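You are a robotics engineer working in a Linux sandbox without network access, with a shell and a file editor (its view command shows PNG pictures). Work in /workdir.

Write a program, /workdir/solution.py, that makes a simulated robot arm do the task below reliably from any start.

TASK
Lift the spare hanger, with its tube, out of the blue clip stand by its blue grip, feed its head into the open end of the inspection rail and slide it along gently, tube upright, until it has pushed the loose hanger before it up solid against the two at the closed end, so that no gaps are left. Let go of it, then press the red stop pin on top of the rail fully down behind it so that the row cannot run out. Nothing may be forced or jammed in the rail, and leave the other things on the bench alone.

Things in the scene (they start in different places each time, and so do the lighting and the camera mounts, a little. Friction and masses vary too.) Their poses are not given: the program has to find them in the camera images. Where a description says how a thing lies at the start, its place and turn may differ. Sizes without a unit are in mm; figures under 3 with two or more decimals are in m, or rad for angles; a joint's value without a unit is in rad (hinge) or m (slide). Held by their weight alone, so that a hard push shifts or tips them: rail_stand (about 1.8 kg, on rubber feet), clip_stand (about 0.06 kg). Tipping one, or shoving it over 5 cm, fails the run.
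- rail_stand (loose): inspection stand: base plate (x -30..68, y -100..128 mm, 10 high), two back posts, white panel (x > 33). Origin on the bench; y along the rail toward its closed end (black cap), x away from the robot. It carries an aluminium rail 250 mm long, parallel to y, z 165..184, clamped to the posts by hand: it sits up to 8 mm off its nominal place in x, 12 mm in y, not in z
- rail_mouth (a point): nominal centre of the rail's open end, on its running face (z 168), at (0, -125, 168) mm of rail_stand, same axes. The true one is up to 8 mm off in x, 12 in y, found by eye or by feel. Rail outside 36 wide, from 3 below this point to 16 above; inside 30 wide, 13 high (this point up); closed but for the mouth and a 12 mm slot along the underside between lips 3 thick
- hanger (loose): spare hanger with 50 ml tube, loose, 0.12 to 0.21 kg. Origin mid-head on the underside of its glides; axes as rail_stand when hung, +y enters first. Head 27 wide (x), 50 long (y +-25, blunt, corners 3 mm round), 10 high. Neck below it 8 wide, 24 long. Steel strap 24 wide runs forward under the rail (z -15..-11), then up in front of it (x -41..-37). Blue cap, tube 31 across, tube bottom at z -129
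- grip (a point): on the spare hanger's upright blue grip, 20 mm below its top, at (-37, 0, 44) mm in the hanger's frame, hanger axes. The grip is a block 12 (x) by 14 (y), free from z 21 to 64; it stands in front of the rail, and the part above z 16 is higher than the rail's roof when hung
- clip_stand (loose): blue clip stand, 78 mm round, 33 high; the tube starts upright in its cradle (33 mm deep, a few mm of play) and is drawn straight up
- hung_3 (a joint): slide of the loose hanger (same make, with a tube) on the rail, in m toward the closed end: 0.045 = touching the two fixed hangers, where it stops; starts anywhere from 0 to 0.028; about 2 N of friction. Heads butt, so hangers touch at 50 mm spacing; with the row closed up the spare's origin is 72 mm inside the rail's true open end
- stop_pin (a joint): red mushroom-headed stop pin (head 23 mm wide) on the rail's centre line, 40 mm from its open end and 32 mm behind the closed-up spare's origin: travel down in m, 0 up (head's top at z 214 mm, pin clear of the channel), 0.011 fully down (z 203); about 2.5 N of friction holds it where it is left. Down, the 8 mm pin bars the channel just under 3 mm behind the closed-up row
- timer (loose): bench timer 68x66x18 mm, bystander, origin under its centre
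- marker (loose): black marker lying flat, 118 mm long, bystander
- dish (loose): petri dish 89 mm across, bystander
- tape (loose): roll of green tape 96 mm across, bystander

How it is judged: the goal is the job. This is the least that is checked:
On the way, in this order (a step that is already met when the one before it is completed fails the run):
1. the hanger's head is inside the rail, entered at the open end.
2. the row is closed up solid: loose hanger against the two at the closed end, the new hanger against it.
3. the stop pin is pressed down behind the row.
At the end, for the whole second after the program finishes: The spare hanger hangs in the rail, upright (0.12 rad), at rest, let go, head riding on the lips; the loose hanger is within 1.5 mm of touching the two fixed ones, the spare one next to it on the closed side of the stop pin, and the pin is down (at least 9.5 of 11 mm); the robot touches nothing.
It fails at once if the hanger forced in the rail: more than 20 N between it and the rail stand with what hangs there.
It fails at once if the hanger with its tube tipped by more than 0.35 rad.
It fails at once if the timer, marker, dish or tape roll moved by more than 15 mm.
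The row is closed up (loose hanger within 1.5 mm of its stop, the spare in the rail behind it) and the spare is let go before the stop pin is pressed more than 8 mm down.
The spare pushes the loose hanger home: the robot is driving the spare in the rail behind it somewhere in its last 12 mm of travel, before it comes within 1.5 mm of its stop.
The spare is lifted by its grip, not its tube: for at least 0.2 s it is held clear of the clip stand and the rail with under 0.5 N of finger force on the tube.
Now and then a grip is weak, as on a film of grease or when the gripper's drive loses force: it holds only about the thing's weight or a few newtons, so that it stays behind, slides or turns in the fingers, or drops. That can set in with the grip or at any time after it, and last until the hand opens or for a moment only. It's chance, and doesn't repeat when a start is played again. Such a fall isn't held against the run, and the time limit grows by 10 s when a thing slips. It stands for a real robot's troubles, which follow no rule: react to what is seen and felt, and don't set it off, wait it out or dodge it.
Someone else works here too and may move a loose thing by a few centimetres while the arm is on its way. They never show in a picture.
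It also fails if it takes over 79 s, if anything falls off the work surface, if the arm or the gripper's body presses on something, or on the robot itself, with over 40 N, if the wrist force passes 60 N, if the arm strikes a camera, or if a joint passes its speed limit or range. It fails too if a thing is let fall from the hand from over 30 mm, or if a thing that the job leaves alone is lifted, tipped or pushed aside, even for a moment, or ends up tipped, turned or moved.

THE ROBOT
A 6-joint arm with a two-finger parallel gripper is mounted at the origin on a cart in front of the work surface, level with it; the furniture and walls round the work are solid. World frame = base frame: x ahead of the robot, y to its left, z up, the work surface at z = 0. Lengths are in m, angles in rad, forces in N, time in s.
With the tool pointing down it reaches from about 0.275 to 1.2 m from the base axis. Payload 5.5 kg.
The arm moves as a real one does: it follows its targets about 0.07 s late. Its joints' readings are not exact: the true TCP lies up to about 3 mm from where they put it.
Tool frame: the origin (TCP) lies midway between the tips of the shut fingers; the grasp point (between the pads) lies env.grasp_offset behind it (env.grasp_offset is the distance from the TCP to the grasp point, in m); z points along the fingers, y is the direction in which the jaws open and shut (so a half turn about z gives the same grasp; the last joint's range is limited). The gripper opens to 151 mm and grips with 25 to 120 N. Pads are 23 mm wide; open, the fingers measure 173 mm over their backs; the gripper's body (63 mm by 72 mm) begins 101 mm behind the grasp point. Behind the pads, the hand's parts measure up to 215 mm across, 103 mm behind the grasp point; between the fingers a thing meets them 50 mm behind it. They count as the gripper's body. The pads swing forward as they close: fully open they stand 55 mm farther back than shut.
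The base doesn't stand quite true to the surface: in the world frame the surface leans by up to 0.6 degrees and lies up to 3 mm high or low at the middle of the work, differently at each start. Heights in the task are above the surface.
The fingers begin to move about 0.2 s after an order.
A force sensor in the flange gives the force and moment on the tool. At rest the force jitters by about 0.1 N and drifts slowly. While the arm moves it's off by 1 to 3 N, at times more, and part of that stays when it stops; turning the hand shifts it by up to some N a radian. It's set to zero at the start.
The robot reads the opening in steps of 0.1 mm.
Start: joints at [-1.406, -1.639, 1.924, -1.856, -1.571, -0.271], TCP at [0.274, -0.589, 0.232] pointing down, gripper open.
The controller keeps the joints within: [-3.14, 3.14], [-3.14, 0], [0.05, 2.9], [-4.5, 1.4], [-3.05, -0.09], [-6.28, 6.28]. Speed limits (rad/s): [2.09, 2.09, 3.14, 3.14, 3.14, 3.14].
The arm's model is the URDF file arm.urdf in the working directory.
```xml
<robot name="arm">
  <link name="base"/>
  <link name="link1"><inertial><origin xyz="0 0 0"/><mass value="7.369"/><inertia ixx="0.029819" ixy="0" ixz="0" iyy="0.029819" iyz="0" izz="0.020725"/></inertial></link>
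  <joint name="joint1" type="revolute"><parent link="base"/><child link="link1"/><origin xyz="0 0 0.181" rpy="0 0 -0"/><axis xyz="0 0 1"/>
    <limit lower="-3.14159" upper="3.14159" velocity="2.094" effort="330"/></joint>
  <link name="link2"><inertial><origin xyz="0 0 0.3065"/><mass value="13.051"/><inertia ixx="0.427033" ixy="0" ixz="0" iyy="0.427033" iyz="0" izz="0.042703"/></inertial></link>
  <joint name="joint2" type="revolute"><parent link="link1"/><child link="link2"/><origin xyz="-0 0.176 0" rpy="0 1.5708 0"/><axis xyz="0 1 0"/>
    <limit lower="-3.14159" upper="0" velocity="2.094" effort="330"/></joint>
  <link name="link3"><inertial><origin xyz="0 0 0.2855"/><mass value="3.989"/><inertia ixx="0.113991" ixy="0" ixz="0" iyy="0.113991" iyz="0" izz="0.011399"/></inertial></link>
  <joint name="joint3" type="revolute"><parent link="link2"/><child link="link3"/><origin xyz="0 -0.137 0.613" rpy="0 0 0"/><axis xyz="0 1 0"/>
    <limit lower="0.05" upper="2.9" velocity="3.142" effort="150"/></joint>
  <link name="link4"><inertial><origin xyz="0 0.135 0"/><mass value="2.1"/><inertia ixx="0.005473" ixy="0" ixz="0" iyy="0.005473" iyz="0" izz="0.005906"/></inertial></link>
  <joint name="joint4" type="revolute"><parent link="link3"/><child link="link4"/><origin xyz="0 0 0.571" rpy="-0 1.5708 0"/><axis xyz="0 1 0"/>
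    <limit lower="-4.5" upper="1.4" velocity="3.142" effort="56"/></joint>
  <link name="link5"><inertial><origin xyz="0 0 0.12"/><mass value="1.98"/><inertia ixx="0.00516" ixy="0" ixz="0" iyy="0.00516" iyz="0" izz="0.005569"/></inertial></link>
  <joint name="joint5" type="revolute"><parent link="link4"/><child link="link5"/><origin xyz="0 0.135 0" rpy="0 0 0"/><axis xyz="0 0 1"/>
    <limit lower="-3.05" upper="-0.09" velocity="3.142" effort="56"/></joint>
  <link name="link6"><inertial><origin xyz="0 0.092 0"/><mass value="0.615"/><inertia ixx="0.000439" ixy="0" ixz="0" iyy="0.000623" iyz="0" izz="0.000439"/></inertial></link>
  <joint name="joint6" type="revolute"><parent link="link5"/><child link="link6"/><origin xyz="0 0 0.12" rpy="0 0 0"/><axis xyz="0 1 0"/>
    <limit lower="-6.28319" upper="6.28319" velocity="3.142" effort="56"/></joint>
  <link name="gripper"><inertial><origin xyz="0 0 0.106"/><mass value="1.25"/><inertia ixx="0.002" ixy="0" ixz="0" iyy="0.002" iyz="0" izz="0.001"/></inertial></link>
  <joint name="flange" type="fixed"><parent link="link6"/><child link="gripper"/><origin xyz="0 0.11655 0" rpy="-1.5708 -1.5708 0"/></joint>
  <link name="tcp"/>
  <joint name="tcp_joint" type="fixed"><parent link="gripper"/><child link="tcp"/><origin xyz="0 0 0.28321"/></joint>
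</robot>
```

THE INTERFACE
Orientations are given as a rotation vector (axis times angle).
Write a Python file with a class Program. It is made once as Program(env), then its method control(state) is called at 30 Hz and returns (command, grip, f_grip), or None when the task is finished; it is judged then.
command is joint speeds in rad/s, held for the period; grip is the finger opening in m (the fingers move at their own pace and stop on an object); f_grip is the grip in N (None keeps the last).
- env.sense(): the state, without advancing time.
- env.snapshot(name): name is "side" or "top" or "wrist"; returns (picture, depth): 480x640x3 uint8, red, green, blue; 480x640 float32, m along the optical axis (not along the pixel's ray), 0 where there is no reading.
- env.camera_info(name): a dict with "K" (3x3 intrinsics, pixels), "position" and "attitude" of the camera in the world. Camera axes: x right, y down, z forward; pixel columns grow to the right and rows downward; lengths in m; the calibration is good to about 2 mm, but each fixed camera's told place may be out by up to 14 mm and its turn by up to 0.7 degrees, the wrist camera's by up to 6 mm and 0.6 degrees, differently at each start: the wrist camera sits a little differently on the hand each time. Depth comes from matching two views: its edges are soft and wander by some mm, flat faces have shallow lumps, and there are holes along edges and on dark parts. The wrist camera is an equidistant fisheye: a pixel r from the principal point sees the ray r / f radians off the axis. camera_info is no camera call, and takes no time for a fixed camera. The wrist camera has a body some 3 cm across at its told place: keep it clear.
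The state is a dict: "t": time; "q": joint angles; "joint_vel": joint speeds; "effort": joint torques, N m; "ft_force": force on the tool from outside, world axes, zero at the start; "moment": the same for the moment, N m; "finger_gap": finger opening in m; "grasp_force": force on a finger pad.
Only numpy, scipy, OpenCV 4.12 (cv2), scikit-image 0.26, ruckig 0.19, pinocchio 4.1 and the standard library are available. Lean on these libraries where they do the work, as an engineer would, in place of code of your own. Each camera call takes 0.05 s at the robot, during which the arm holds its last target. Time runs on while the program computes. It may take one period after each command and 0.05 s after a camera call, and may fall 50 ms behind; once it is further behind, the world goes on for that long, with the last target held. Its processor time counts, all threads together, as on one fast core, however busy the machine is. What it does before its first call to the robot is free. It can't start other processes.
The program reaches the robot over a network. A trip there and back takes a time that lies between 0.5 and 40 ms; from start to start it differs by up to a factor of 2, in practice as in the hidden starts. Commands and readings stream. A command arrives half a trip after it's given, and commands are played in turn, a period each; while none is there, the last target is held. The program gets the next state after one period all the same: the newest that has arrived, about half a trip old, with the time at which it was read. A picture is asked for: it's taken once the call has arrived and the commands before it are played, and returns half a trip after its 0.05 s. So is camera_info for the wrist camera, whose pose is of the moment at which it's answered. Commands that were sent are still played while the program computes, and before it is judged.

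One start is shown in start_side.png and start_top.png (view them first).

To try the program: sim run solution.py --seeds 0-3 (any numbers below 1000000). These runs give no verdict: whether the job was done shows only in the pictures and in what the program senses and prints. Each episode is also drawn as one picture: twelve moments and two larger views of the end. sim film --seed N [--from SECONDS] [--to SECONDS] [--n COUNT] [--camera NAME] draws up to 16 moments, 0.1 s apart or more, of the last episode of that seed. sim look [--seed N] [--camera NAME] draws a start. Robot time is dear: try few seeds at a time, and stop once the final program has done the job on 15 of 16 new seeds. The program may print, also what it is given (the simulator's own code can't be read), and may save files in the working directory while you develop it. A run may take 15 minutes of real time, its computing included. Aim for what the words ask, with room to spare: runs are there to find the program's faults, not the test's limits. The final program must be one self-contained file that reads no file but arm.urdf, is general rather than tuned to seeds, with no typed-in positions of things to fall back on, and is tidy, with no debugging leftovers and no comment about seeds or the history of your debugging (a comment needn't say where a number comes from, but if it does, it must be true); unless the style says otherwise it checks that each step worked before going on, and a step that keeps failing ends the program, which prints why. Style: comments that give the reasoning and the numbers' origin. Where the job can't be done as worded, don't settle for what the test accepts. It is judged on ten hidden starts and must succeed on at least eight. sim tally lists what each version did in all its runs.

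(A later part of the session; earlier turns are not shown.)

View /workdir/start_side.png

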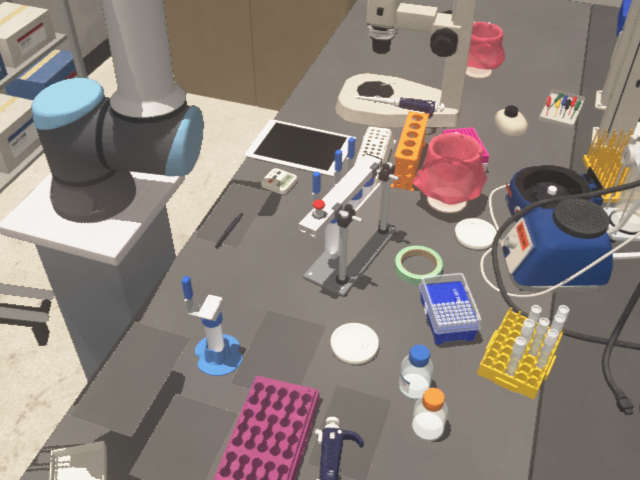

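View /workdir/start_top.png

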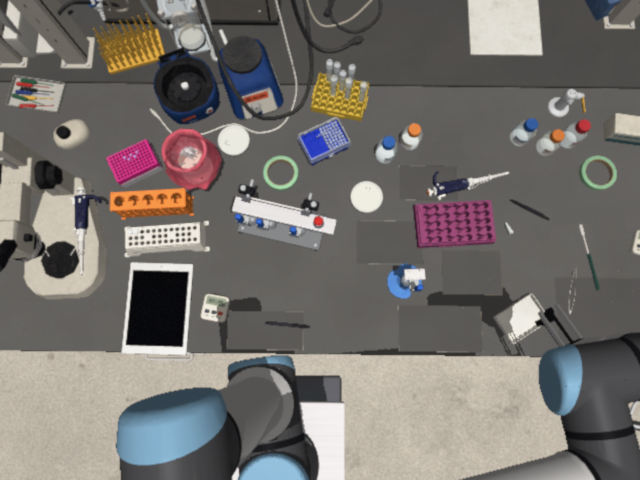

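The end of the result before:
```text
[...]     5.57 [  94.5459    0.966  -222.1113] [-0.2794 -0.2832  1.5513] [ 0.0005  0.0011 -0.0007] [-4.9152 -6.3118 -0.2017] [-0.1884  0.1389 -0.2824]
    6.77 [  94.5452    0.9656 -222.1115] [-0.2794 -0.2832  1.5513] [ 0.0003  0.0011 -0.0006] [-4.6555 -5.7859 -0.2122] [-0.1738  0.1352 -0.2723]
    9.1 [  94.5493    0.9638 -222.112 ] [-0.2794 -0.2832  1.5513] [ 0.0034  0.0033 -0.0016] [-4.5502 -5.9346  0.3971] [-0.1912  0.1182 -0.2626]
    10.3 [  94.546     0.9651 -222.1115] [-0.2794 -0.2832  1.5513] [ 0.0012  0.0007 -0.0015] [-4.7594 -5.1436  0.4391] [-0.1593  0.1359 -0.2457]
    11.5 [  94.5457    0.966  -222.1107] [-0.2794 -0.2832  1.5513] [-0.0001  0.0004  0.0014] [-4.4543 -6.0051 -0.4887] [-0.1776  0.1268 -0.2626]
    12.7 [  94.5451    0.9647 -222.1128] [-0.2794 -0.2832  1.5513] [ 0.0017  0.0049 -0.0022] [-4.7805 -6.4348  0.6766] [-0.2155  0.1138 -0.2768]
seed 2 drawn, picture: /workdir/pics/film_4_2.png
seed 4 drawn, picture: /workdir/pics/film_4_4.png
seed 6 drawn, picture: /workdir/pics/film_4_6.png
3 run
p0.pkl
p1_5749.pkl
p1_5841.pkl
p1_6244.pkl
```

```bash
cd /workdir; python3 -c "
import cv2,numpy as np,pickle,glob
rows=[]
for f in sorted(glob.glob('d/p1_*')):
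    L=pickle.load(open(f,'rb'))
    rows.append([l['im'][...,::-1] for l in L])
cv2.imwrite('m.png',np.vstack([np.hstack([r[i] for i in (3,4,6)]) for r in rows]))
cv2.imwrite('m2.png',np.vstack([np.hstack([r[i] for i in (7,8,10)]) for r in rows]))
"
```

View /workdir/m.png

View /workdir/m2.png

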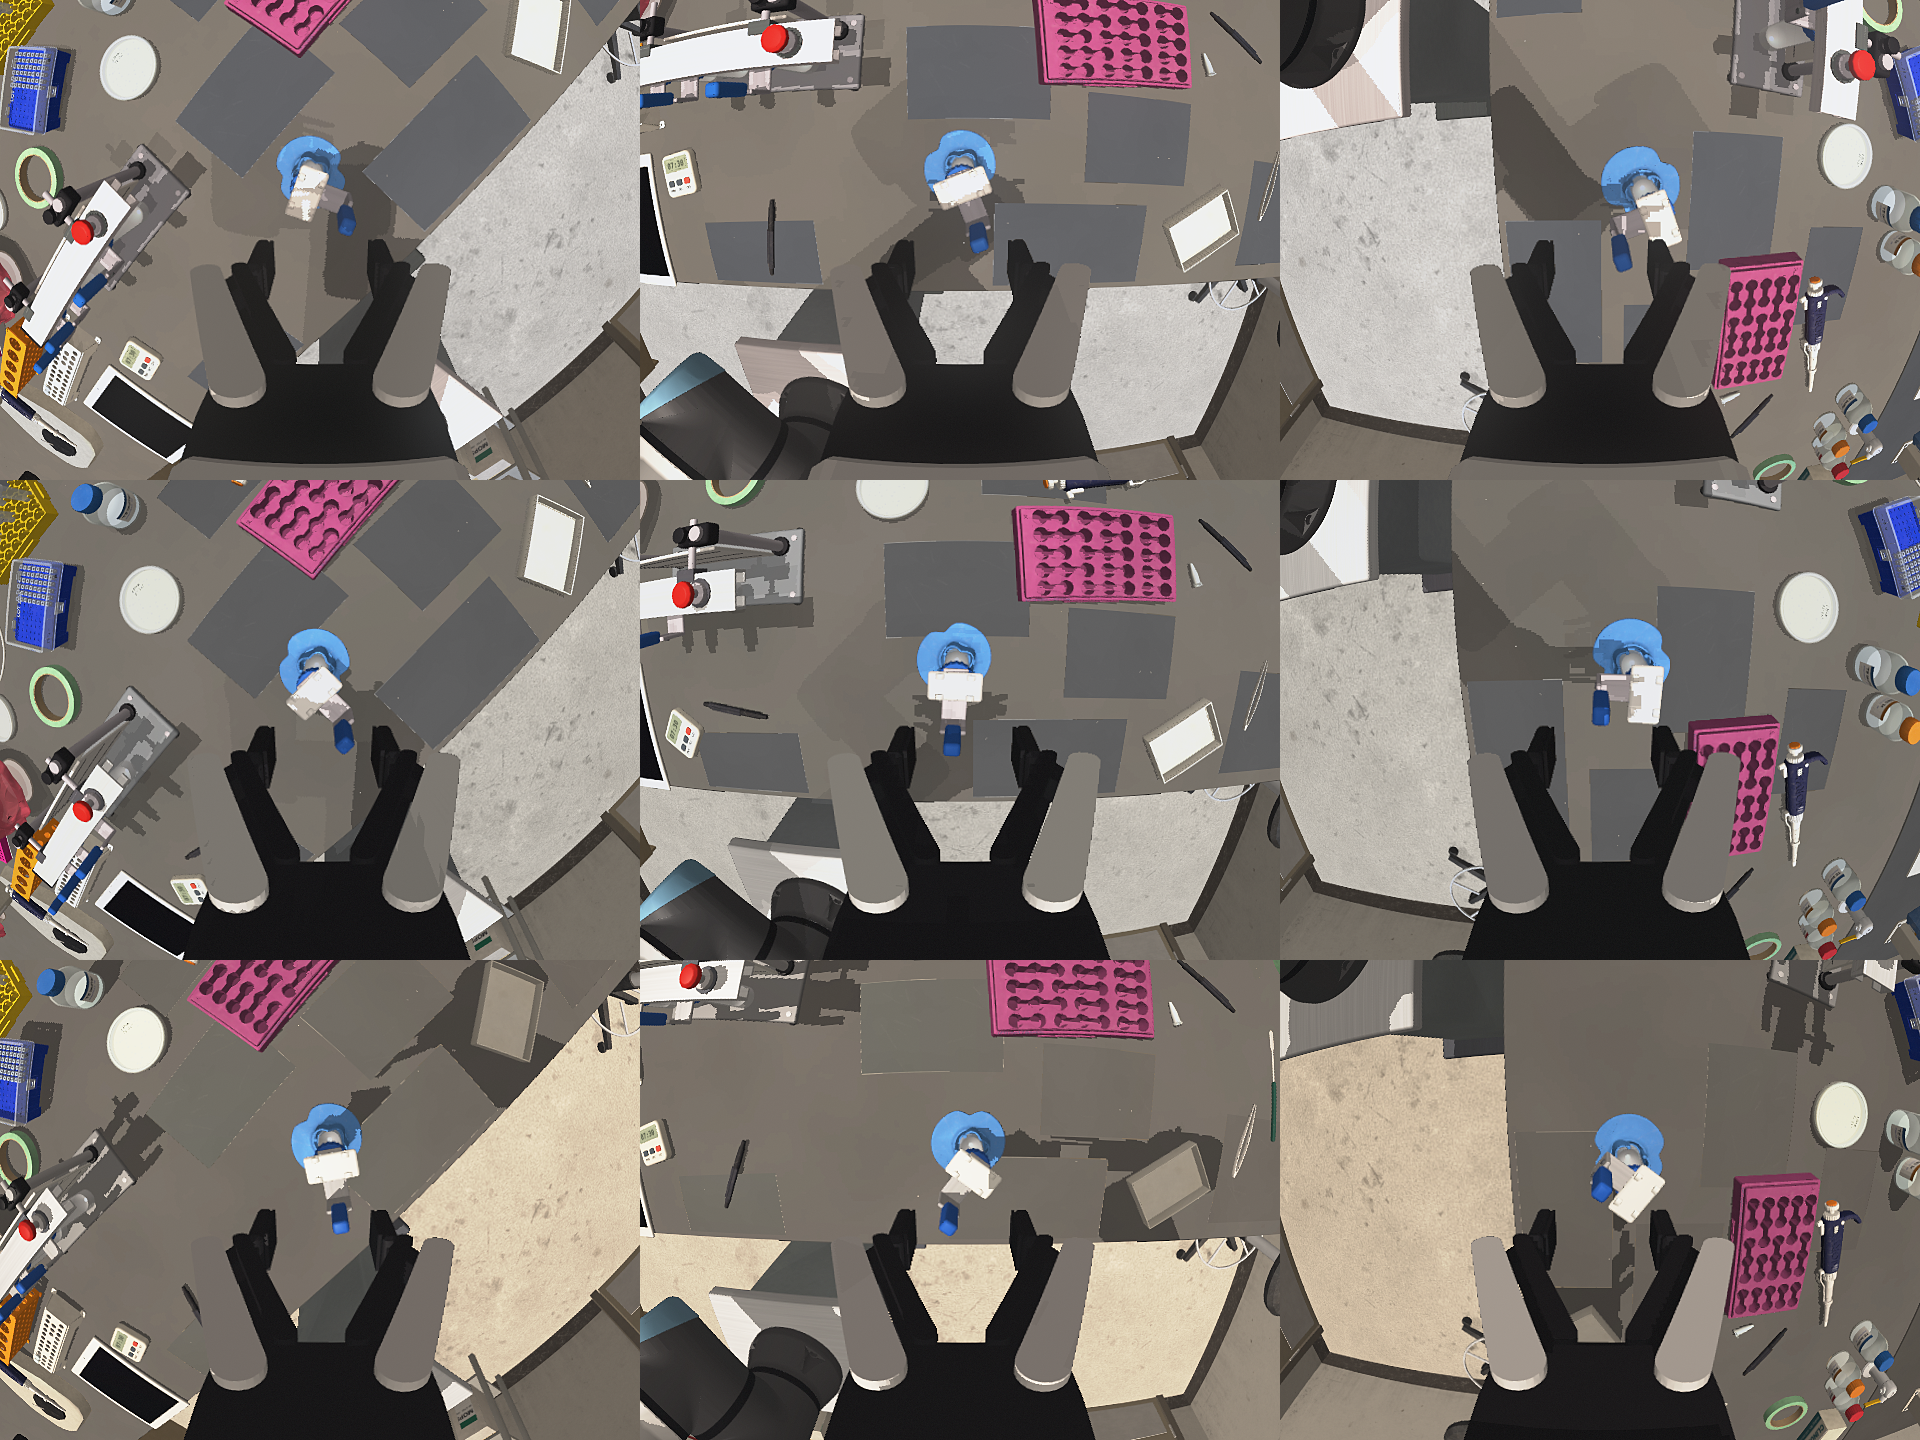

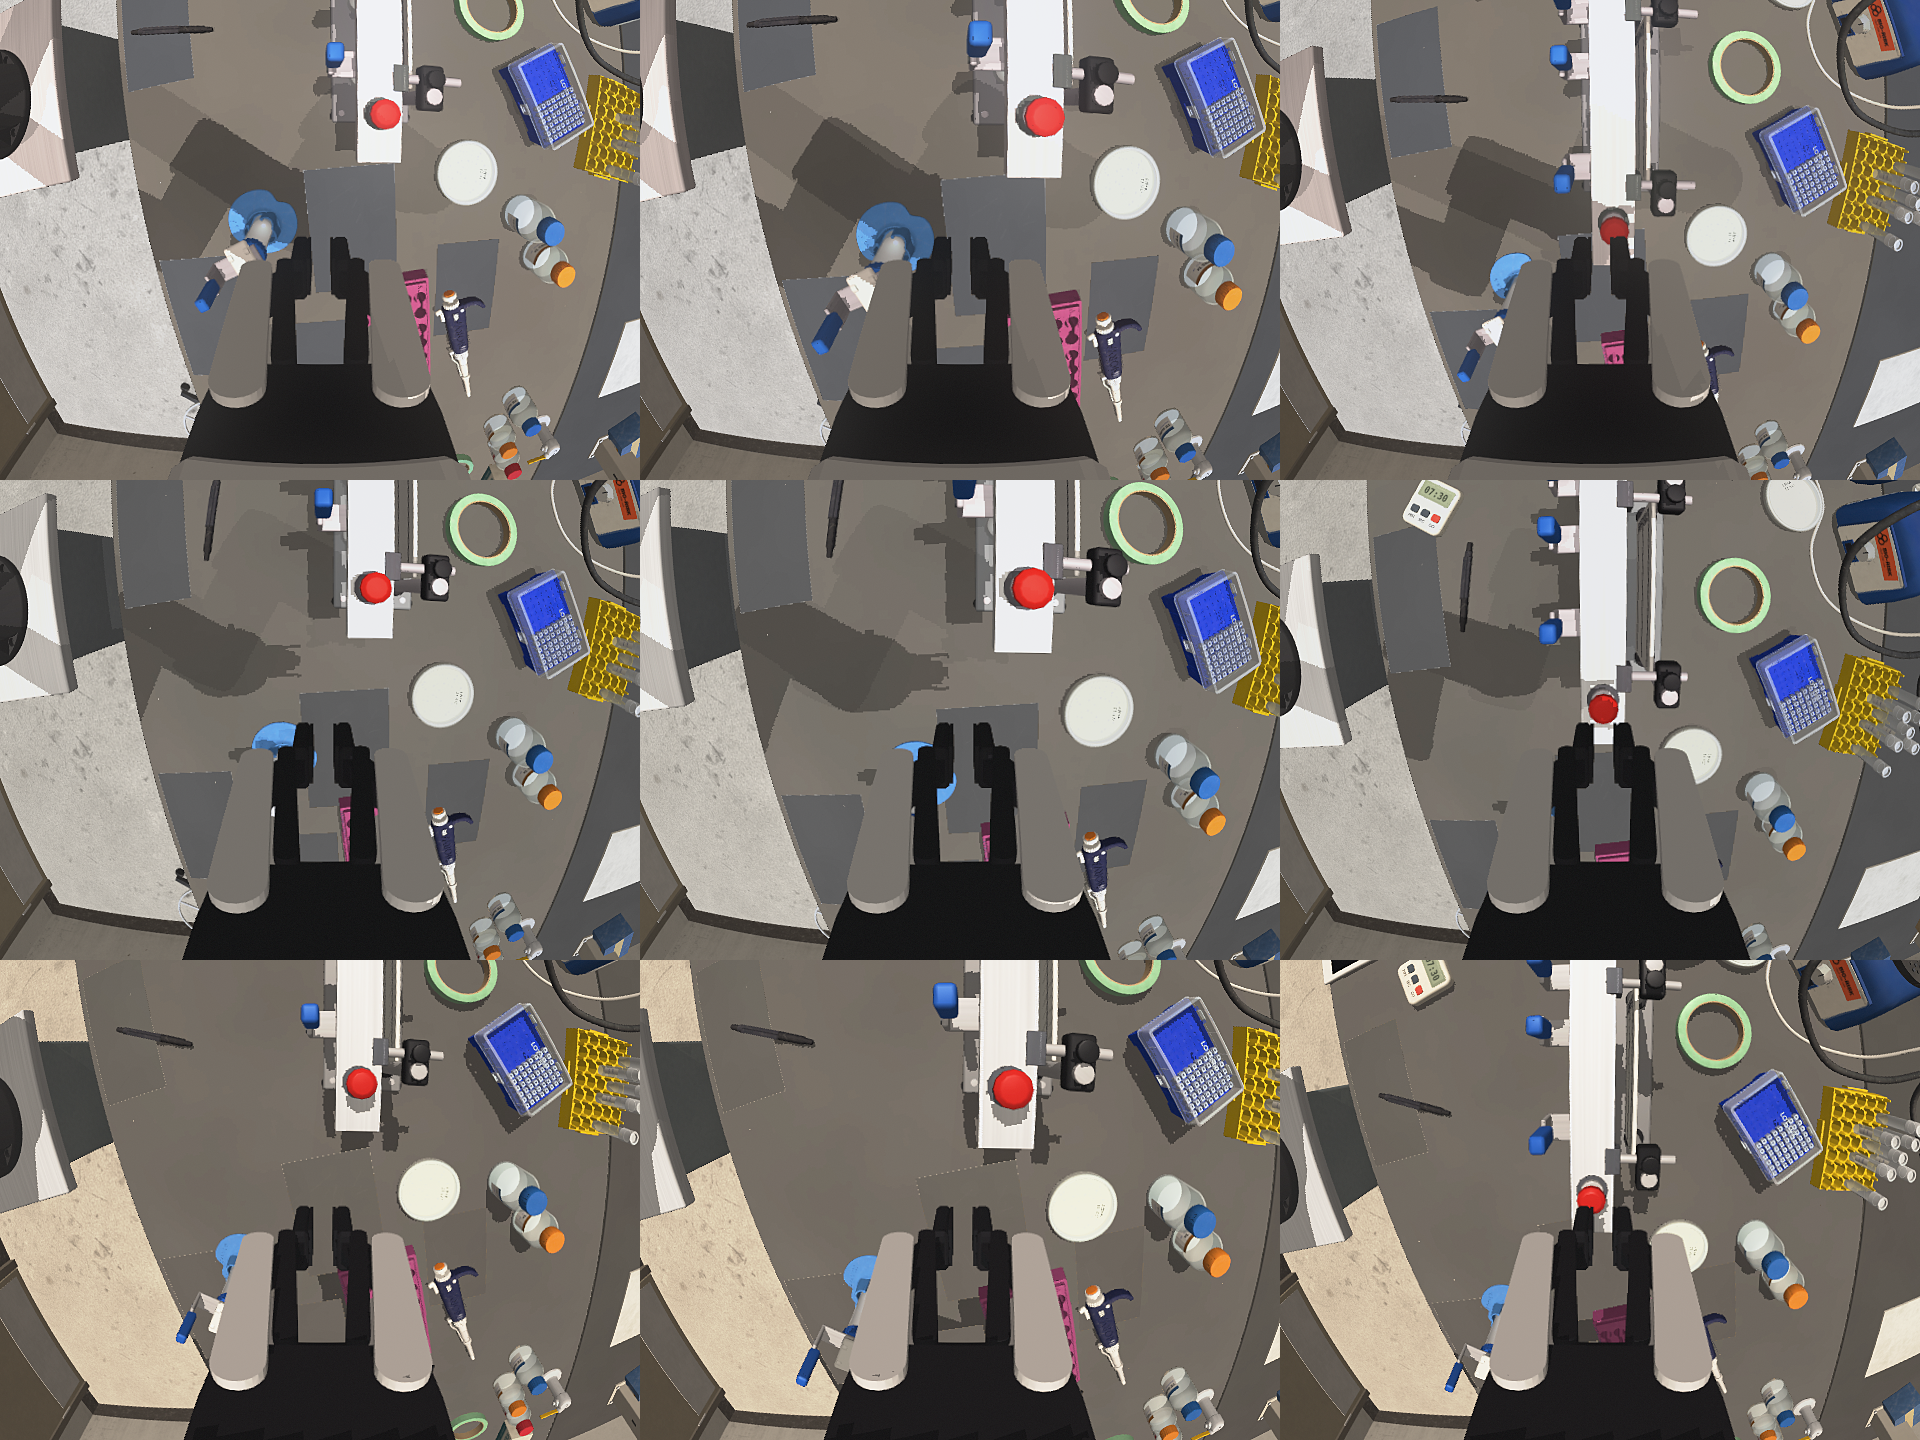

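```bash
cd /workdir; cat > a1.py <<'E'
import numpy as np, pickle, cv2,glob
from scipy.spatial.transform import Rotation as Ro
np.set_printoptions(precision=2,suppress=True)
def cloud(l):
    d=l['d'];c=l['c'];K=c['K']
    v,u=np.mgrid[:480,:640];x=(u-K[0,2])/K[0,0];y=(v-K[1,2])/K[1,1]
    r=np.hypot(x,y);s=np.tan(r)/r;x=x*s;y=y*s
    return np.stack([x*d,y*d,d],-1)@Ro.from_rotvec(c['attitude']).as_matrix().T+c['position']
def plane(Q,c,ths):
    A=np.c_[Q[:,:2]-c,np.ones(len(Q))];k=np.array([0,0,np.median(Q[:,2])])
    for t in ths:
        m=abs(A@k-Q[:,2])<t;k=np.linalg.lstsq(A[m],Q[m,2],rcond=None)[0]
    return k*1e3,round((A@k-Q[:,2])[m].std()*1e3,2)
rows=[]
for f in sorted(glob.glob('d/p1_*')):
    L=pickle.load(open(f,'rb'));print(f,L[3]['c']['K'][[0,0,1],[0,2,2]]);row=[]
    for i in range(3,11):
        l=L[i];P=cloud(l);ok=l['d']>0
        Q=P[ok&(abs(P[...,2])<.02)&(np.linalg.norm(P[...,:2]-l['T'][:2,3],axis=-1)<.3)]
        o=[plane(Q,[.5,-.15],[.01,.005,.003,.003])]
        if i>6:
            Q=P[ok&(abs(P[...,2]-.184)<.012)&(l['im'].min(-1)>170)];o.append(plane(Q,L[10]['T'][:2,3],[.004,.002,.0015,.0015]))
        print(i,*o)
        if i in(6,8):
            z=o[0][0][2]/1e3+(.143 if i==6 else .184)
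            h=cv2.applyColorMap(np.clip((P[...,2]-z+.008)/.016*255,0,255).astype('u1'),cv2.COLORMAP_TURBO);h[~ok]=0
            sl=np.s_[160:280,300:420] if i==6 else np.s_[0:240,270:510]
            row+=[cv2.resize(k[sl],(480,480),interpolation=0) for k in (l['im'][...,::-1],h)]
    rows.append(np.hstack(row))
cv2.imwrite('m.png',np.vstack(rows))
E
python3 a1.py
```

View /workdir/m.png

```text
d/p1_5749.pkl [374.41 322.82 238.48]
3 (array([-6.92,  3.55, -1.84]), np.float64(1.04))
4 (array([-12.38,   1.82,  -2.4 ]), np.float64(1.02))
5 (array([-12.71,  -7.82,  -3.5 ]), np.float64(1.04))
6 (array([-12.86,  -7.97,  -3.74]), np.float64(1.0))
7 (array([-13.31,  -8.46,  -2.16]), np.float64(1.06)) (array([ -8.28,  -7.55, 181.17]), np.float64(0.7))
8 (array([-13.26,  -8.01,  -2.03]), np.float64(0.97)) (array([-10.72,  -6.23, 181.3 ]), np.float64(0.67))
9 (array([-13.11,  -8.3 ,  -2.14]), np.float64(1.06)) (array([-10.93,  -4.21, 181.1 ]), np.float64(0.7))
10 (array([-13.04,  -8.12,  -1.24]), np.float64(1.07)) (array([ -9.49,  -6.87, 181.91]), np.float64(0.69))
d/p1_5841.pkl [374.41 322.82 238.48]
3 (array([-7.8 ,  7.35,  7.12]), np.float64(1.03))
4 (array([-13.32,   6.31,   6.8 ]), np.float64(1.01))
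5 (array([-15.14,  -4.73,   5.29]), np.float64(1.03))
6 (array([-14.77,  -4.53,   5.04]), np.float64(0.99))
7 (array([-15.  ,  -4.28,   6.64]), np.float64(1.04)) (array([-12.93,  -2.83, 189.5 ]), np.float64(0.7))
8 (array([-15.08,  -4.31,   6.77]), np.float64(0.96)) (array([-10.76,  -4.12, 189.72]), np.float64(0.67))
9 (array([-14.96,  -4.38,   6.65]), np.float64(1.04)) (array([ -5.98,  -4.9 , 189.58]), np.float64(0.7))
10 (array([-14.87,  -4.59,   7.64]), np.float64(1.05)) (array([-11.  ,  -4.43, 190.48]), np.float64(0.69))
d/p1_6244.pkl [374.41 322.82 238.48]
3 (array([-3.03,  4.46, -0.5 ]), np.float64(1.05))
4 (array([-2.07,  2.75, -0.7 ]), np.float64(1.05))
5 (array([ 2.27,  3.63, -0.15]), np.float64(1.05))
6 (array([ 1.98,  3.81, -0.4 ]), np.float64(1.01))
7 (array([2.52, 2.88, 0.49]), np.float64(1.04)) (array([  1.09,   5.33, 184.34]), np.float64(0.69))
8 (array([2.36, 3.23, 0.22]), np.float64(0.96)) (array([  1.79,   2.52, 184.15]), np.float64(0.67))
9 (array([2.4 , 2.95, 0.51]), np.float64(1.05)) (array([ -3.02,   4.17, 184.36]), np.float64(0.69))
10 (array([2.82, 3.19, 0.88]), np.float64(1.05)) (array([  3.53,   2.77, 184.88]), np.float64(0.69))
```

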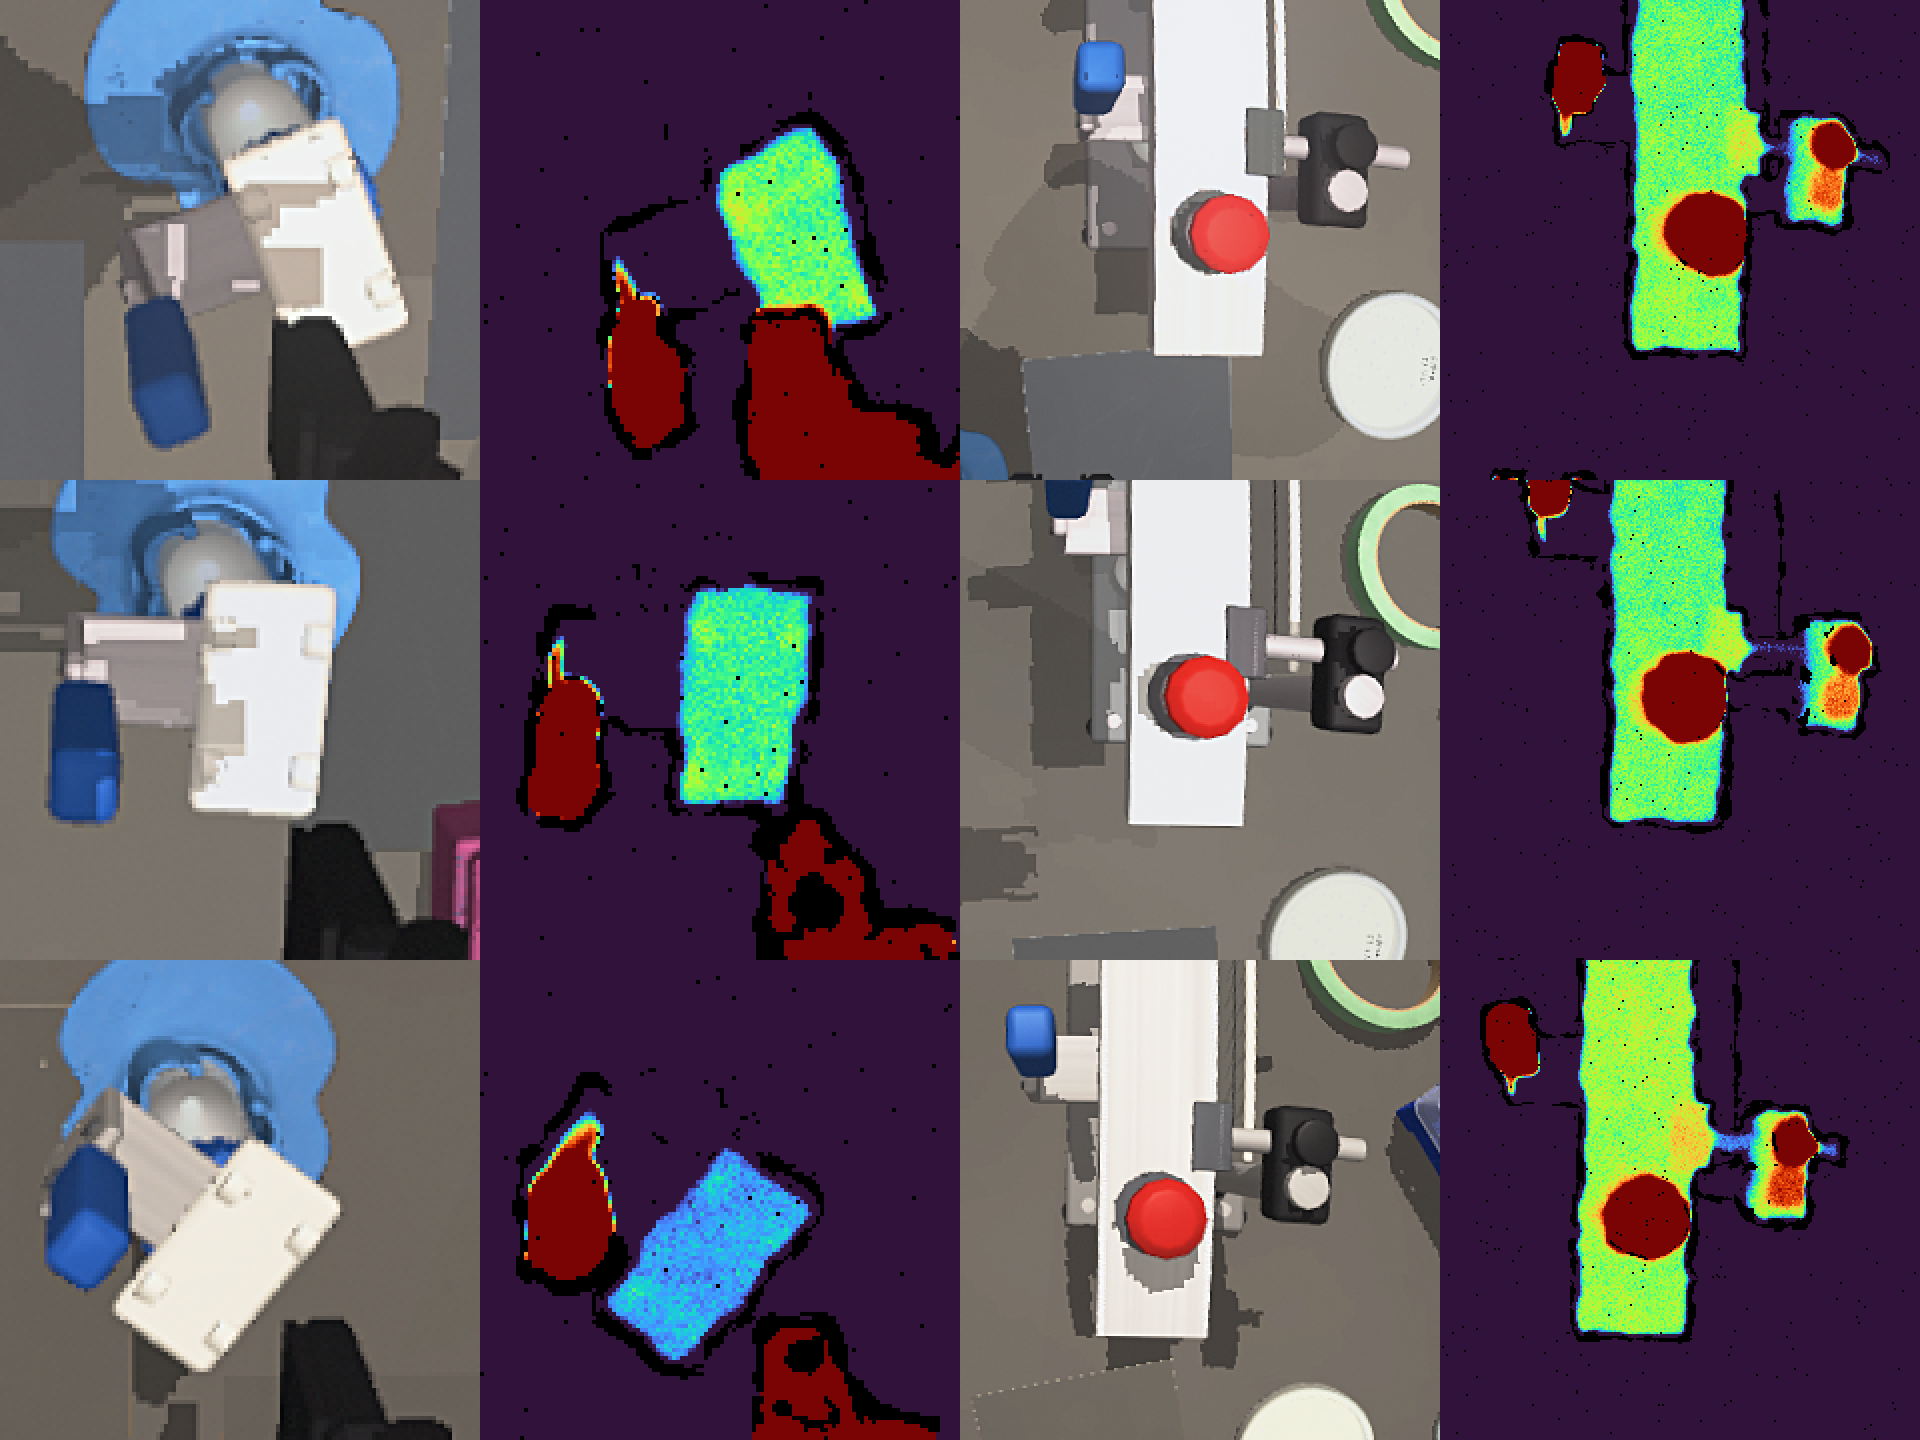

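```bash
cd /workdir; cat > a2.py <<'E'
exec(open('a1.py').read().split('rows=[]')[0])
for f in sorted(glob.glob('d/p1_*')):
    l=pickle.load(open(f,'rb'))[7];P=(cloud(l)[l['d']>0]-l['T'][:3,3])@l['T'][:3,:3]*1e3
    print(f)
    for z in range(5,-75,-8):
        m=(abs(P[:,2]-z)<2)&(abs(P[:,1])<60)&(abs(P[:,0])<40)
        if m.sum()>5: print(z,np.percentile(P[m,1],[1,99]),np.percentile(P[m,0],[50,95]))
E
python3 a2.py
```

```text
d/p1_5749.pkl
5 [-29.    14.76] [1.53 9.01]
-3 [-24.96  36.81] [ 8.72 11.4 ]
-11 [-17.34  17.42] [10.58 11.84]
-19 [-19.42  38.18] [10.66 11.88]
-27 [-46.61  27.6 ] [ 8.84 12.26]
-35 [-38.84  18.51] [ 5.97 11.61]
-43 [-38.56  36.47] [11.35 14.07]
-51 [-40.4  45. ] [12.59 17.63]
-59 [-38.26  37.19] [13.09 20.52]
-67 [-38.5   37.72] [18.53 21.11]
d/p1_5841.pkl
5 [-15.31  47.65] [1.87 6.91]
-3 [-15.68  45.78] [4.76 8.66]
-11 [-36.49  38.98] [ 9.39 11.19]
-19 [-20.47  50.22] [10.21 10.81]
-27 [-42.54  16.69] [10.06 11.2 ]
-35 [-30.44  39.21] [ 7.97 11.39]
-43 [-34.95  35.33] [ 7.79 11.49]
-51 [-41.84  40.46] [11.07 12.95]
-59 [-42.48  40.68] [12.39 16.77]
-67 [-38.19  38.64] [17.31 20.07]
d/p1_6244.pkl
5 [-47.49  22.81] [1.39 3.43]
-3 [-35.73  27.58] [3.29 6.68]
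-11 [-14.55  24.03] [6.63 7.81]
-19 [-26.79  42.25] [6.83 8.  ]
-27 [-41.94  24.87] [6.41 8.02]
-35 [-34.66  43.95] [3.68 7.83]
-43 [-23.99  33.59] [0.78 7.36]
-51 [-39.32  40.47] [ 7.35 10.45]
-59 [-37.91  37.77] [ 8.57 14.63]
-67 [-37.29  39.94] [12.52 16.39]
```

```bash
cd /workdir; cat > part1.py <<'E'
"""Hang the spare hanger in the inspection rail, close up the row and set the stop pin.

The top camera only says roughly where to look. All fine measurements come from the wrist
camera, heights from its depth and sideways places from its colour edges. The held head and the
rail's mouth are measured in the same pictures, so the errors of arm and camera mount cancel.

The jaws close on the grip from above, across the rail. The tube's off-centre weight then bears
on the pads' faces instead of twisting between them, and the camera looks down on the mouth.

Poses are 4x4 matrices in m. Hand, hanger and rail use like axes: y along the rail, z up.
"""
import cv2
import numpy as np
import pinocchio as pin
import ruckig
from scipy.optimize import least_squares

cv2.setNumThreads(1)
MM = 1e-3
DT = 1 / 30

# Rail, from the task's figures. Its frame is at the true mouth, on the running face.
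RAIL_Z = 168 * MM            # above the bench
ROOF_Z = 16 * MM
RAIL_HALF = 18 * MM
PIN_Y = 40 * MM
PIN_UP_Z = 46 * MM           # top of the pin's head
PIN_TRAVEL = 11 * MM
PIN_RIM_Z = 42 * MM          # about where the mushroom head is widest
HOME_Y = 72 * MM             # the spare's origin when the row is closed up
PITCH = 50 * MM              # spacing of hangers that touch
PLAY = 1.5 * MM              # on each side of the 27 x 10 head in the 30 x 13 channel

# Hanger, from the task's figures.
HEAD_HALF_X, HEAD_HALF_Y = 13 * MM, 25 * MM   # the head's body, without its glides
HEAD_TOP = 9 * MM                             # likewise
GRIP_X, GRIP_Z, GRIP_TOP = -37 * MM, 44 * MM, 64 * MM
TUBE_DROP = 129 * MM


class Failed(Exception):
    """A step cannot be completed; the message says why."""


# ------------------------------------------------------------------------------- geometry

def pose(p=(0, 0, 0), rotvec=(0, 0, 0)):
    return pin.SE3(pin.exp3(np.array(rotvec, float)), np.array(p, float)).homogeneous


def shift(x=0.0, y=0.0, z=0.0):
    return pose((x, y, z))


def inv(T):
    return np.linalg.inv(T)


def apply(T, points):
    return points @ T[:3, :3].T + T[:3, 3]


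def upright(p, yaw, up=(0, 0, 1)):
    """Pose at p, turned by yaw, whose z axis is the nearly vertical direction up."""
    return pose(p, np.cross((0, 0, 1), up)) @ pose(rotvec=(0, 0, yaw))


def yaw_of(T):
    return np.arctan2(T[1, 0], T[0, 0])


def rotvec_of(T):
    return pin.log3(np.array(T[:3, :3]))


def distance(A, B):
    return np.linalg.norm(A[:3, 3] - B[:3, 3])


def mean_pose(poses):
    """Mean of poses that lie close together."""
    steps = [inv(poses[0]) @ T for T in poses]
    return poses[0] @ pose(np.mean([T[:3, 3] for T in steps], 0),
                           np.mean([rotvec_of(T) for T in steps], 0))


def trimmed_fit(u, v, bands):
    """Fit v = [u, 1] @ k, dropping outliers in ever narrower bands. Returns k and the inliers."""
    A = np.c_[u, np.ones(len(v))]
    k = np.r_[np.zeros(A.shape[1] - 1), np.median(v)]
    for band in bands:
        keep = abs(A @ k - v) < band
        k = np.linalg.lstsq(A[keep], v[keep], rcond=None)[0]
    return k, keep


# ----------------------------------------------------------------------------- perception

def pixel_rays(K, fisheye):
    """Each pixel's ray in camera axes, scaled to unit depth."""
    v, u = np.mgrid[:480, :640]
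    x, y = (u - K[0, 2]) / K[0, 0], (v - K[1, 2]) / K[1, 1]
    if fisheye:
        angle = np.maximum(np.hypot(x, y), 1e-9)
        x, y = x * np.tan(angle) / angle, y * np.tan(angle) / angle
    return np.dstack([x, y, np.ones_like(x)]).astype(np.float32)


class View:
    """A picture with each pixel's world point, height above the bench and colour class."""

    def __init__(self, picture, depth, K, rays, camera):
        self.K, self.rays, self.camera = K, rays, camera
        self.points = cv2.transform(rays * depth[..., None], camera[:3])
        # The bench is fitted in every picture, so heights don't suffer from the camera's tilt.
        near = self.points[::5, ::5][depth[::5, ::5] > 0]
        near = near[(abs(near[:, 2]) < 0.04) & (np.hypot(*(near[:, :2] - camera[:2, 3]).T) < 0.4)]
        if len(near) < 200:
            raise Failed("the bench is not in view")
        k, _ = trimmed_fit(near[:, :2], near[:, 2], np.array([15, 8, 4, 3]) * MM)
        self.up = np.array([-k[0], -k[1], 1.0])
        self.height = cv2.transform(self.points, np.r_[self.up, -k[2]][None])
        self.height[depth <= 0] = -1
        self.bench_z = k[2]
        hue, saturation, value = cv2.split(cv2.cvtColor(picture, cv2.COLOR_RGB2HSV))
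        self.red = ((hue < 8) | (hue > 172)) & (saturation > 120) & (value > 50)
        self.blue = (hue > 98) & (hue < 120) & (saturation > 110) & (value > 35)
        self.pale = (saturation < 75) & (value > 80)
        red, green, blue = cv2.split(picture)
        self.whiteness = np.minimum(np.minimum(red, green), blue).astype(np.float32)

    def band(self, low, high):
        return (self.height > low) & (self.height < high)

    def cast(self, mask, height):
        """Where the masked pixels' rays reach the given height above the bench."""
        rays, eye = self.rays[mask] @ self.camera[:3, :3].T, self.camera[:3, 3]
        return eye + rays * ((height + self.bench_z - eye @ self.up) / (rays @ self.up))[:, None]

    def edge(self, frame, starts, outward, reach):
        """Find a pale face's outline in a wrist picture, near the points starts of frame.

        Returns the starts at which a sharp fall in whiteness lies within reach, and how far
        along outward it lies.
        """
        step = 0.1 * MM
        offsets = np.arange(-reach, reach, step)
        p = apply(inv(self.camera) @ frame, starts[:, None] + np.outer(offsets, outward))
        radius = np.maximum(np.hypot(p[..., 0], p[..., 1]), 1e-9)
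        scale = self.K[0, 0] * np.arctan2(radius, p[..., 2]) / radius
        pixels = (p[..., :2] * scale[..., None] + self.K[:2, 2]).astype(np.float32)
        profiles = cv2.remap(self.whiteness, pixels, None, cv2.INTER_LINEAR)
        fall = -np.gradient(cv2.GaussianBlur(profiles, (25, 1), 4), axis=1)
        best = fall.argmax(1)
        sharp = (fall.max(1) > 1.5) & (best > 4) & (best < len(offsets) - 5)
        return starts[sharp], offsets[best[sharp]]


def line(x, y, z):
    """Points of which one coordinate is an array and the others are fixed."""
    return np.column_stack(np.broadcast_arrays(x, y, z))


def blobs(mask, least):
    count, labels, stats, _ = cv2.connectedComponentsWithStats(mask.astype(np.uint8))
    return [labels == i for i in range(1, count) if stats[i, cv2.CC_STAT_AREA] >= least]


def find_rail(view):
    """Rough rail pose: the red knob at the pin's height that has a pale roof under it."""
    roof_z = RAIL_Z + ROOF_Z
    roof = view.cast(view.pale & view.band(roof_z - 15 * MM, roof_z + 20 * MM), roof_z)
    roof = roof[::len(roof) // 1500 + 1]
    high = view.band(RAIL_Z, RAIL_Z + PIN_UP_Z + 25 * MM)
    around = cv2.dilate((view.red & high).astype(np.uint8), np.ones((15, 15), np.uint8)) > 0
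    best, most = None, 100
    for knob in blobs(view.red & around, 20):
        centre = view.cast(knob, RAIL_Z + PIN_RIM_Z).mean(0)
        for yaw in np.arange(-1.2, 1.2, 0.015):     # the rail's front faces the robot
            rail = upright(centre, yaw, view.up) @ shift(0, -PIN_Y, -PIN_RIM_Z)
            x, y, _ = apply(inv(rail), roof).T
            score = np.clip((RAIL_HALF - abs(x)) / (5 * MM), 0, 1)[(y > 0) & (y < 0.25)].sum()
            if score > most:
                best, most = rail, score
    return best


def measure_rail(view):
    """Rail pose from a wrist picture: the roof's sides, its open end and its height."""
    rail = find_rail(view)
    if rail is None:
        return None
    for reach in (5 * MM, 2 * MM):
        x, y, z = apply(inv(rail), view.points[view.pale & view.band(RAIL_Z, RAIL_Z + PIN_UP_Z)]).T
        roof = ((abs(x) < 12 * MM) & (y > 4 * MM) & (y < 130 * MM) & (abs(y - PIN_Y) > 17 * MM)
                & (abs(z - ROOF_Z) < 4 * MM))
        if roof.sum() < 200:
            return None
        rail = rail @ shift(z=np.median(z[roof]) - ROOF_Z)
        # A side whose wall faces the camera is left out: wall and roof can look alike.
        eye_x = (inv(rail) @ view.camera)[0, 3]
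        along, across = [], []
        for side in (-1, 1):
            if side * eye_x < RAIL_HALF:
                starts = line(side * RAIL_HALF, np.arange(2, 150) * MM, ROOF_Z)
                starts, offsets = view.edge(rail, starts, (side, 0, 0), reach)
                along.extend(starts[:, 1])
                across.extend(side * offsets)
        _, end = view.edge(rail, line(np.arange(-14, 15) * MM, 0, ROOF_Z), (0, -1, 0), reach)
        if len(along) < 30 or len(end) < 8:
            return None
        (slope, x0), keep = trimmed_fit(along, np.array(across), np.array([3, 1.5, 0.7, 0.4]) * MM)
        rail = rail @ pose((x0, -np.median(end), 0), (0, 0, -slope))
    return rail if keep.sum() >= 25 else None


def find_clip_stand(view):
    """Rough place of the spare from above: the tall thing with the most low blue round it."""
    foot = view.cast(view.blue & (view.height < 60 * MM), 5 * MM)
    best, most = None, 100
    for tall in blobs(view.band(0.10, 0.21), 40):
        top = view.cast(tall, TUBE_DROP + HEAD_TOP)
        centre = top.mean(0)
        score = (np.hypot(*(foot - centre)[:, :2].T) < 50 * MM).sum()
        if score > most and np.ptp(top, axis=0).max() < 0.1 and view.pale[tall].mean() > 0.3:
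            best, most = centre, score
    return best


def find_hanger(view, near):
    """Rough pose of an upright hanger in a wrist picture: a blue grip beside a pale head."""
    tops = [view.points[b] for b in blobs(view.blue & view.band(0.17, 0.215), 40)]
    for top in sorted(tops, key=lambda p: np.linalg.norm(p.mean(0) - near)):
        grip = np.median(top[top[:, 2] > np.percentile(top[:, 2], 90) - 3 * MM], 0)
        level = grip[2] - GRIP_TOP + HEAD_TOP
        for face in blobs(view.pale & (abs(view.points[..., 2] - level) < 7 * MM), 300):
            points = view.points[face]
            centre, size, angle = cv2.minAreaRect(points[:, :2] / np.float32(MM))
            arm = np.array(centre) * MM - grip[:2]
            if abs(np.hypot(*arm) + GRIP_X) < 12 * MM and 38 < max(size) < 60 and 18 < min(size) < 36:
                # The rectangle gives the turn up to quarter turns, and the grip says which.
                rough = np.arctan2(arm[1], arm[0])
                yaw = rough + (np.radians(angle) - rough + np.pi / 4) % (np.pi / 2) - np.pi / 4
                origin = np.r_[np.array(centre) * MM, np.median(points[:, 2]) - HEAD_TOP]
                return upright(origin, yaw, view.up)
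    return None


def measure_hanger(view, hanger):
    """Refine a hanger's pose from its head's top face, its far side and its leading end."""
    points = view.points[view.pale & (view.height > 60 * MM)]
    for reach, drop in ((7 * MM, 30 * MM), (2.5 * MM, 3 * MM)):
        x, y, z = apply(inv(hanger), points).T
        top = ((abs(x) < 8 * MM) & (abs(y) < 21 * MM)
               & (z > HEAD_TOP - drop) & (z < HEAD_TOP + reach + 3 * MM))
        if top.sum() < 150:
            return None
        (slope, z0), _ = trimmed_fit(y[top], z[top], np.array([6, 3, 2, 2]) * MM)
        hanger = hanger @ pose((0, 0, z0), (np.arctan(slope), 0, 0)) @ shift(z=-HEAD_TOP)
        side = line(HEAD_HALF_X, np.arange(-20, 21) * MM, HEAD_TOP)
        _, side = view.edge(hanger, side, (1, 0, 0), reach)
        end = line(np.arange(-9, 10) * MM, HEAD_HALF_Y, HEAD_TOP)
        _, end = view.edge(hanger, end, (0, 1, 0), 2 * reach)
        if len(side) < 8 or len(end) < 6:
            return None
        hanger = hanger @ shift(np.median(side), np.median(end))
    return hanger
E
cat > a3.py <<'E'
from part1 import *
import pickle,glob,time
np.set_printoptions(precision=2,suppress=True)
def S(T): return None if T is None else np.r_[T[:3,3]*1e3,rotvec_of(pose(rotvec=(0,0,-yaw_of(T)))@T)[:2]*1e3,yaw_of(T)*1e3]
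for f in sorted(glob.glob('d/p1_*')):
    L=pickle.load(open(f,'rb'));print(f)
    for i,l in enumerate(L):
        if i in(0,2):continue
        c=l['c'];r=pixel_rays(c['K'],l['n']=='wrist');t=time.process_time();v=View(l['im'],l['d'],c['K'],r,pose(c['position'],c['attitude']))
        if i==1: h=find_clip_stand(v);print(h*1e3,S(find_rail(v)))
        elif i<7: H=find_hanger(v,h);print(S(H),S(measure_hanger(v,H)) if H is not None else 0,round(time.process_time()-t,3))
        else: print(S(find_rail(v)),S(measure_rail(v)),round(time.process_time()-t,3))
E
OMP_NUM_THREADS=1 python3 a3.py
```

```text
d/p1_5749.pkl
[ 429.23 -256.    132.14] [ 572.08 -154.59  160.6    -0.65   10.82  -75.  ]
[ 448.27 -254.89  129.27    5.52    5.57  378.1 ] [ 449.58 -255.75  129.48   -3.36    5.57  378.1 ] 0.017
[ 447.12 -255.    129.14    6.18   11.5   335.57] [ 447.79 -255.1   129.33   25.8    11.5   335.57] 0.018
[ 447.73 -257.6   129.21   -1.78   15.14  429.94] [ 447.45 -258.29  129.4    -2.46   15.14  429.94] 0.016
[ 446.44 -257.56  129.1    -3.28   14.88  334.7 ] [ 447.07 -257.22  129.22   -1.81   14.88  334.7 ] 0.015
[ 580.44 -157.49  164.87   -8.91   12.72  -60.06] [ 580.08 -157.36  165.57   -9.03   12.64  -69.14] 0.077
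[ 580.44 -157.23  164.97   -8.81   12.7   -75.06] [ 580.73 -157.14  165.68   -8.71   12.76  -67.58] 0.086
[ 580.45 -157.49  164.88   -9.09   12.63  -60.06] [ 580.13 -157.26  165.61   -9.2    12.55  -68.98] 0.097
[ 579.83 -156.25  165.77   -8.99   12.34  -75.06] [ 580.31 -157.93  166.35   -8.93   12.38  -70.76] 0.104
d/p1_5841.pkl
[ 476.15 -285.31  140.92] [584.13 -98.91 170.27  -3.05   0.67 -45.  ]
[ 479.2  -276.1   137.65    7.47    7.46   54.  ] [ 481.56 -277.23  137.89   13.5     7.46   54.  ] 0.028
[ 478.39 -276.93  137.51    5.23   14.27  -79.19] [ 482.51 -278.14  137.61   19.07   14.27  -79.19] 0.029
[ 480.33 -280.13  137.36   -5.55   14.73  -60.39] [ 479.68 -292.57  137.38   10.3    14.73  -60.39] 0.026
[ 481.25 -279.12  137.06   -5.35   14.72  -34.55] [ 480.75 -279.18  137.2    -8.08   14.72  -34.55] 0.027
[581.55 -95.96 173.17  -5.22  14.57 -60.04] [581.67 -95.87 173.82  -5.2   14.57 -59.17] 0.095
[582.18 -95.67 173.32  -5.03  14.71 -60.04] [582.17 -95.67 173.93  -5.02  14.72 -59.7 ] 0.099
[581.55 -95.96 173.21  -5.35  14.69 -60.04] [581.71 -95.77 173.83  -5.34  14.69 -59.36] 0.074
[581.8  -96.19 174.16  -5.11  14.4  -60.04] [581.86 -96.39 174.71  -5.09  14.41 -58.88] 0.08
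d/p1_6244.pkl
[ 417.67 -321.09  142.81] [ 618.79 -128.84  175.85   11.86   -2.15 -195.01]
[ 410.5  -325.56  129.2     2.33    4.59 -499.43] [ 411.12 -326.11  129.46    3.92    4.59 -499.43] 0.028
[ 408.75 -329.72  129.2     0.8     3.77 -729.85] [ 410.26 -329.15  129.45    5.      3.77 -729.85] 0.027
[ 414.97 -335.52  129.26    3.92    0.62 -648.4 ] [ 415.6  -333.36  129.52    3.84    0.62 -648.4 ] 0.026
[ 414.9  -335.29  128.97    3.94    0.64 -622.19] [ 415.05 -333.54  129.13   -5.76    0.64 -622.19] 0.025
[ 605.47 -135.09  168.8     3.6    -1.65 -210.  ] [ 605.81 -134.96  168.24    3.6    -1.67 -206.05] 0.095
[ 605.52 -134.9   168.53    3.69   -1.61 -210.  ] [ 605.87 -134.56  167.93    3.69   -1.63 -206.55] 0.087
[ 605.46 -135.08  168.8     3.59   -1.52 -210.  ] [ 605.74 -134.94  168.24    3.58   -1.53 -206.79] 0.082
[ 607.27 -133.21  169.27    3.59   -1.89 -195.  ] [ 605.74 -134.23  168.7     3.61   -1.84 -207.22] 0.102
```

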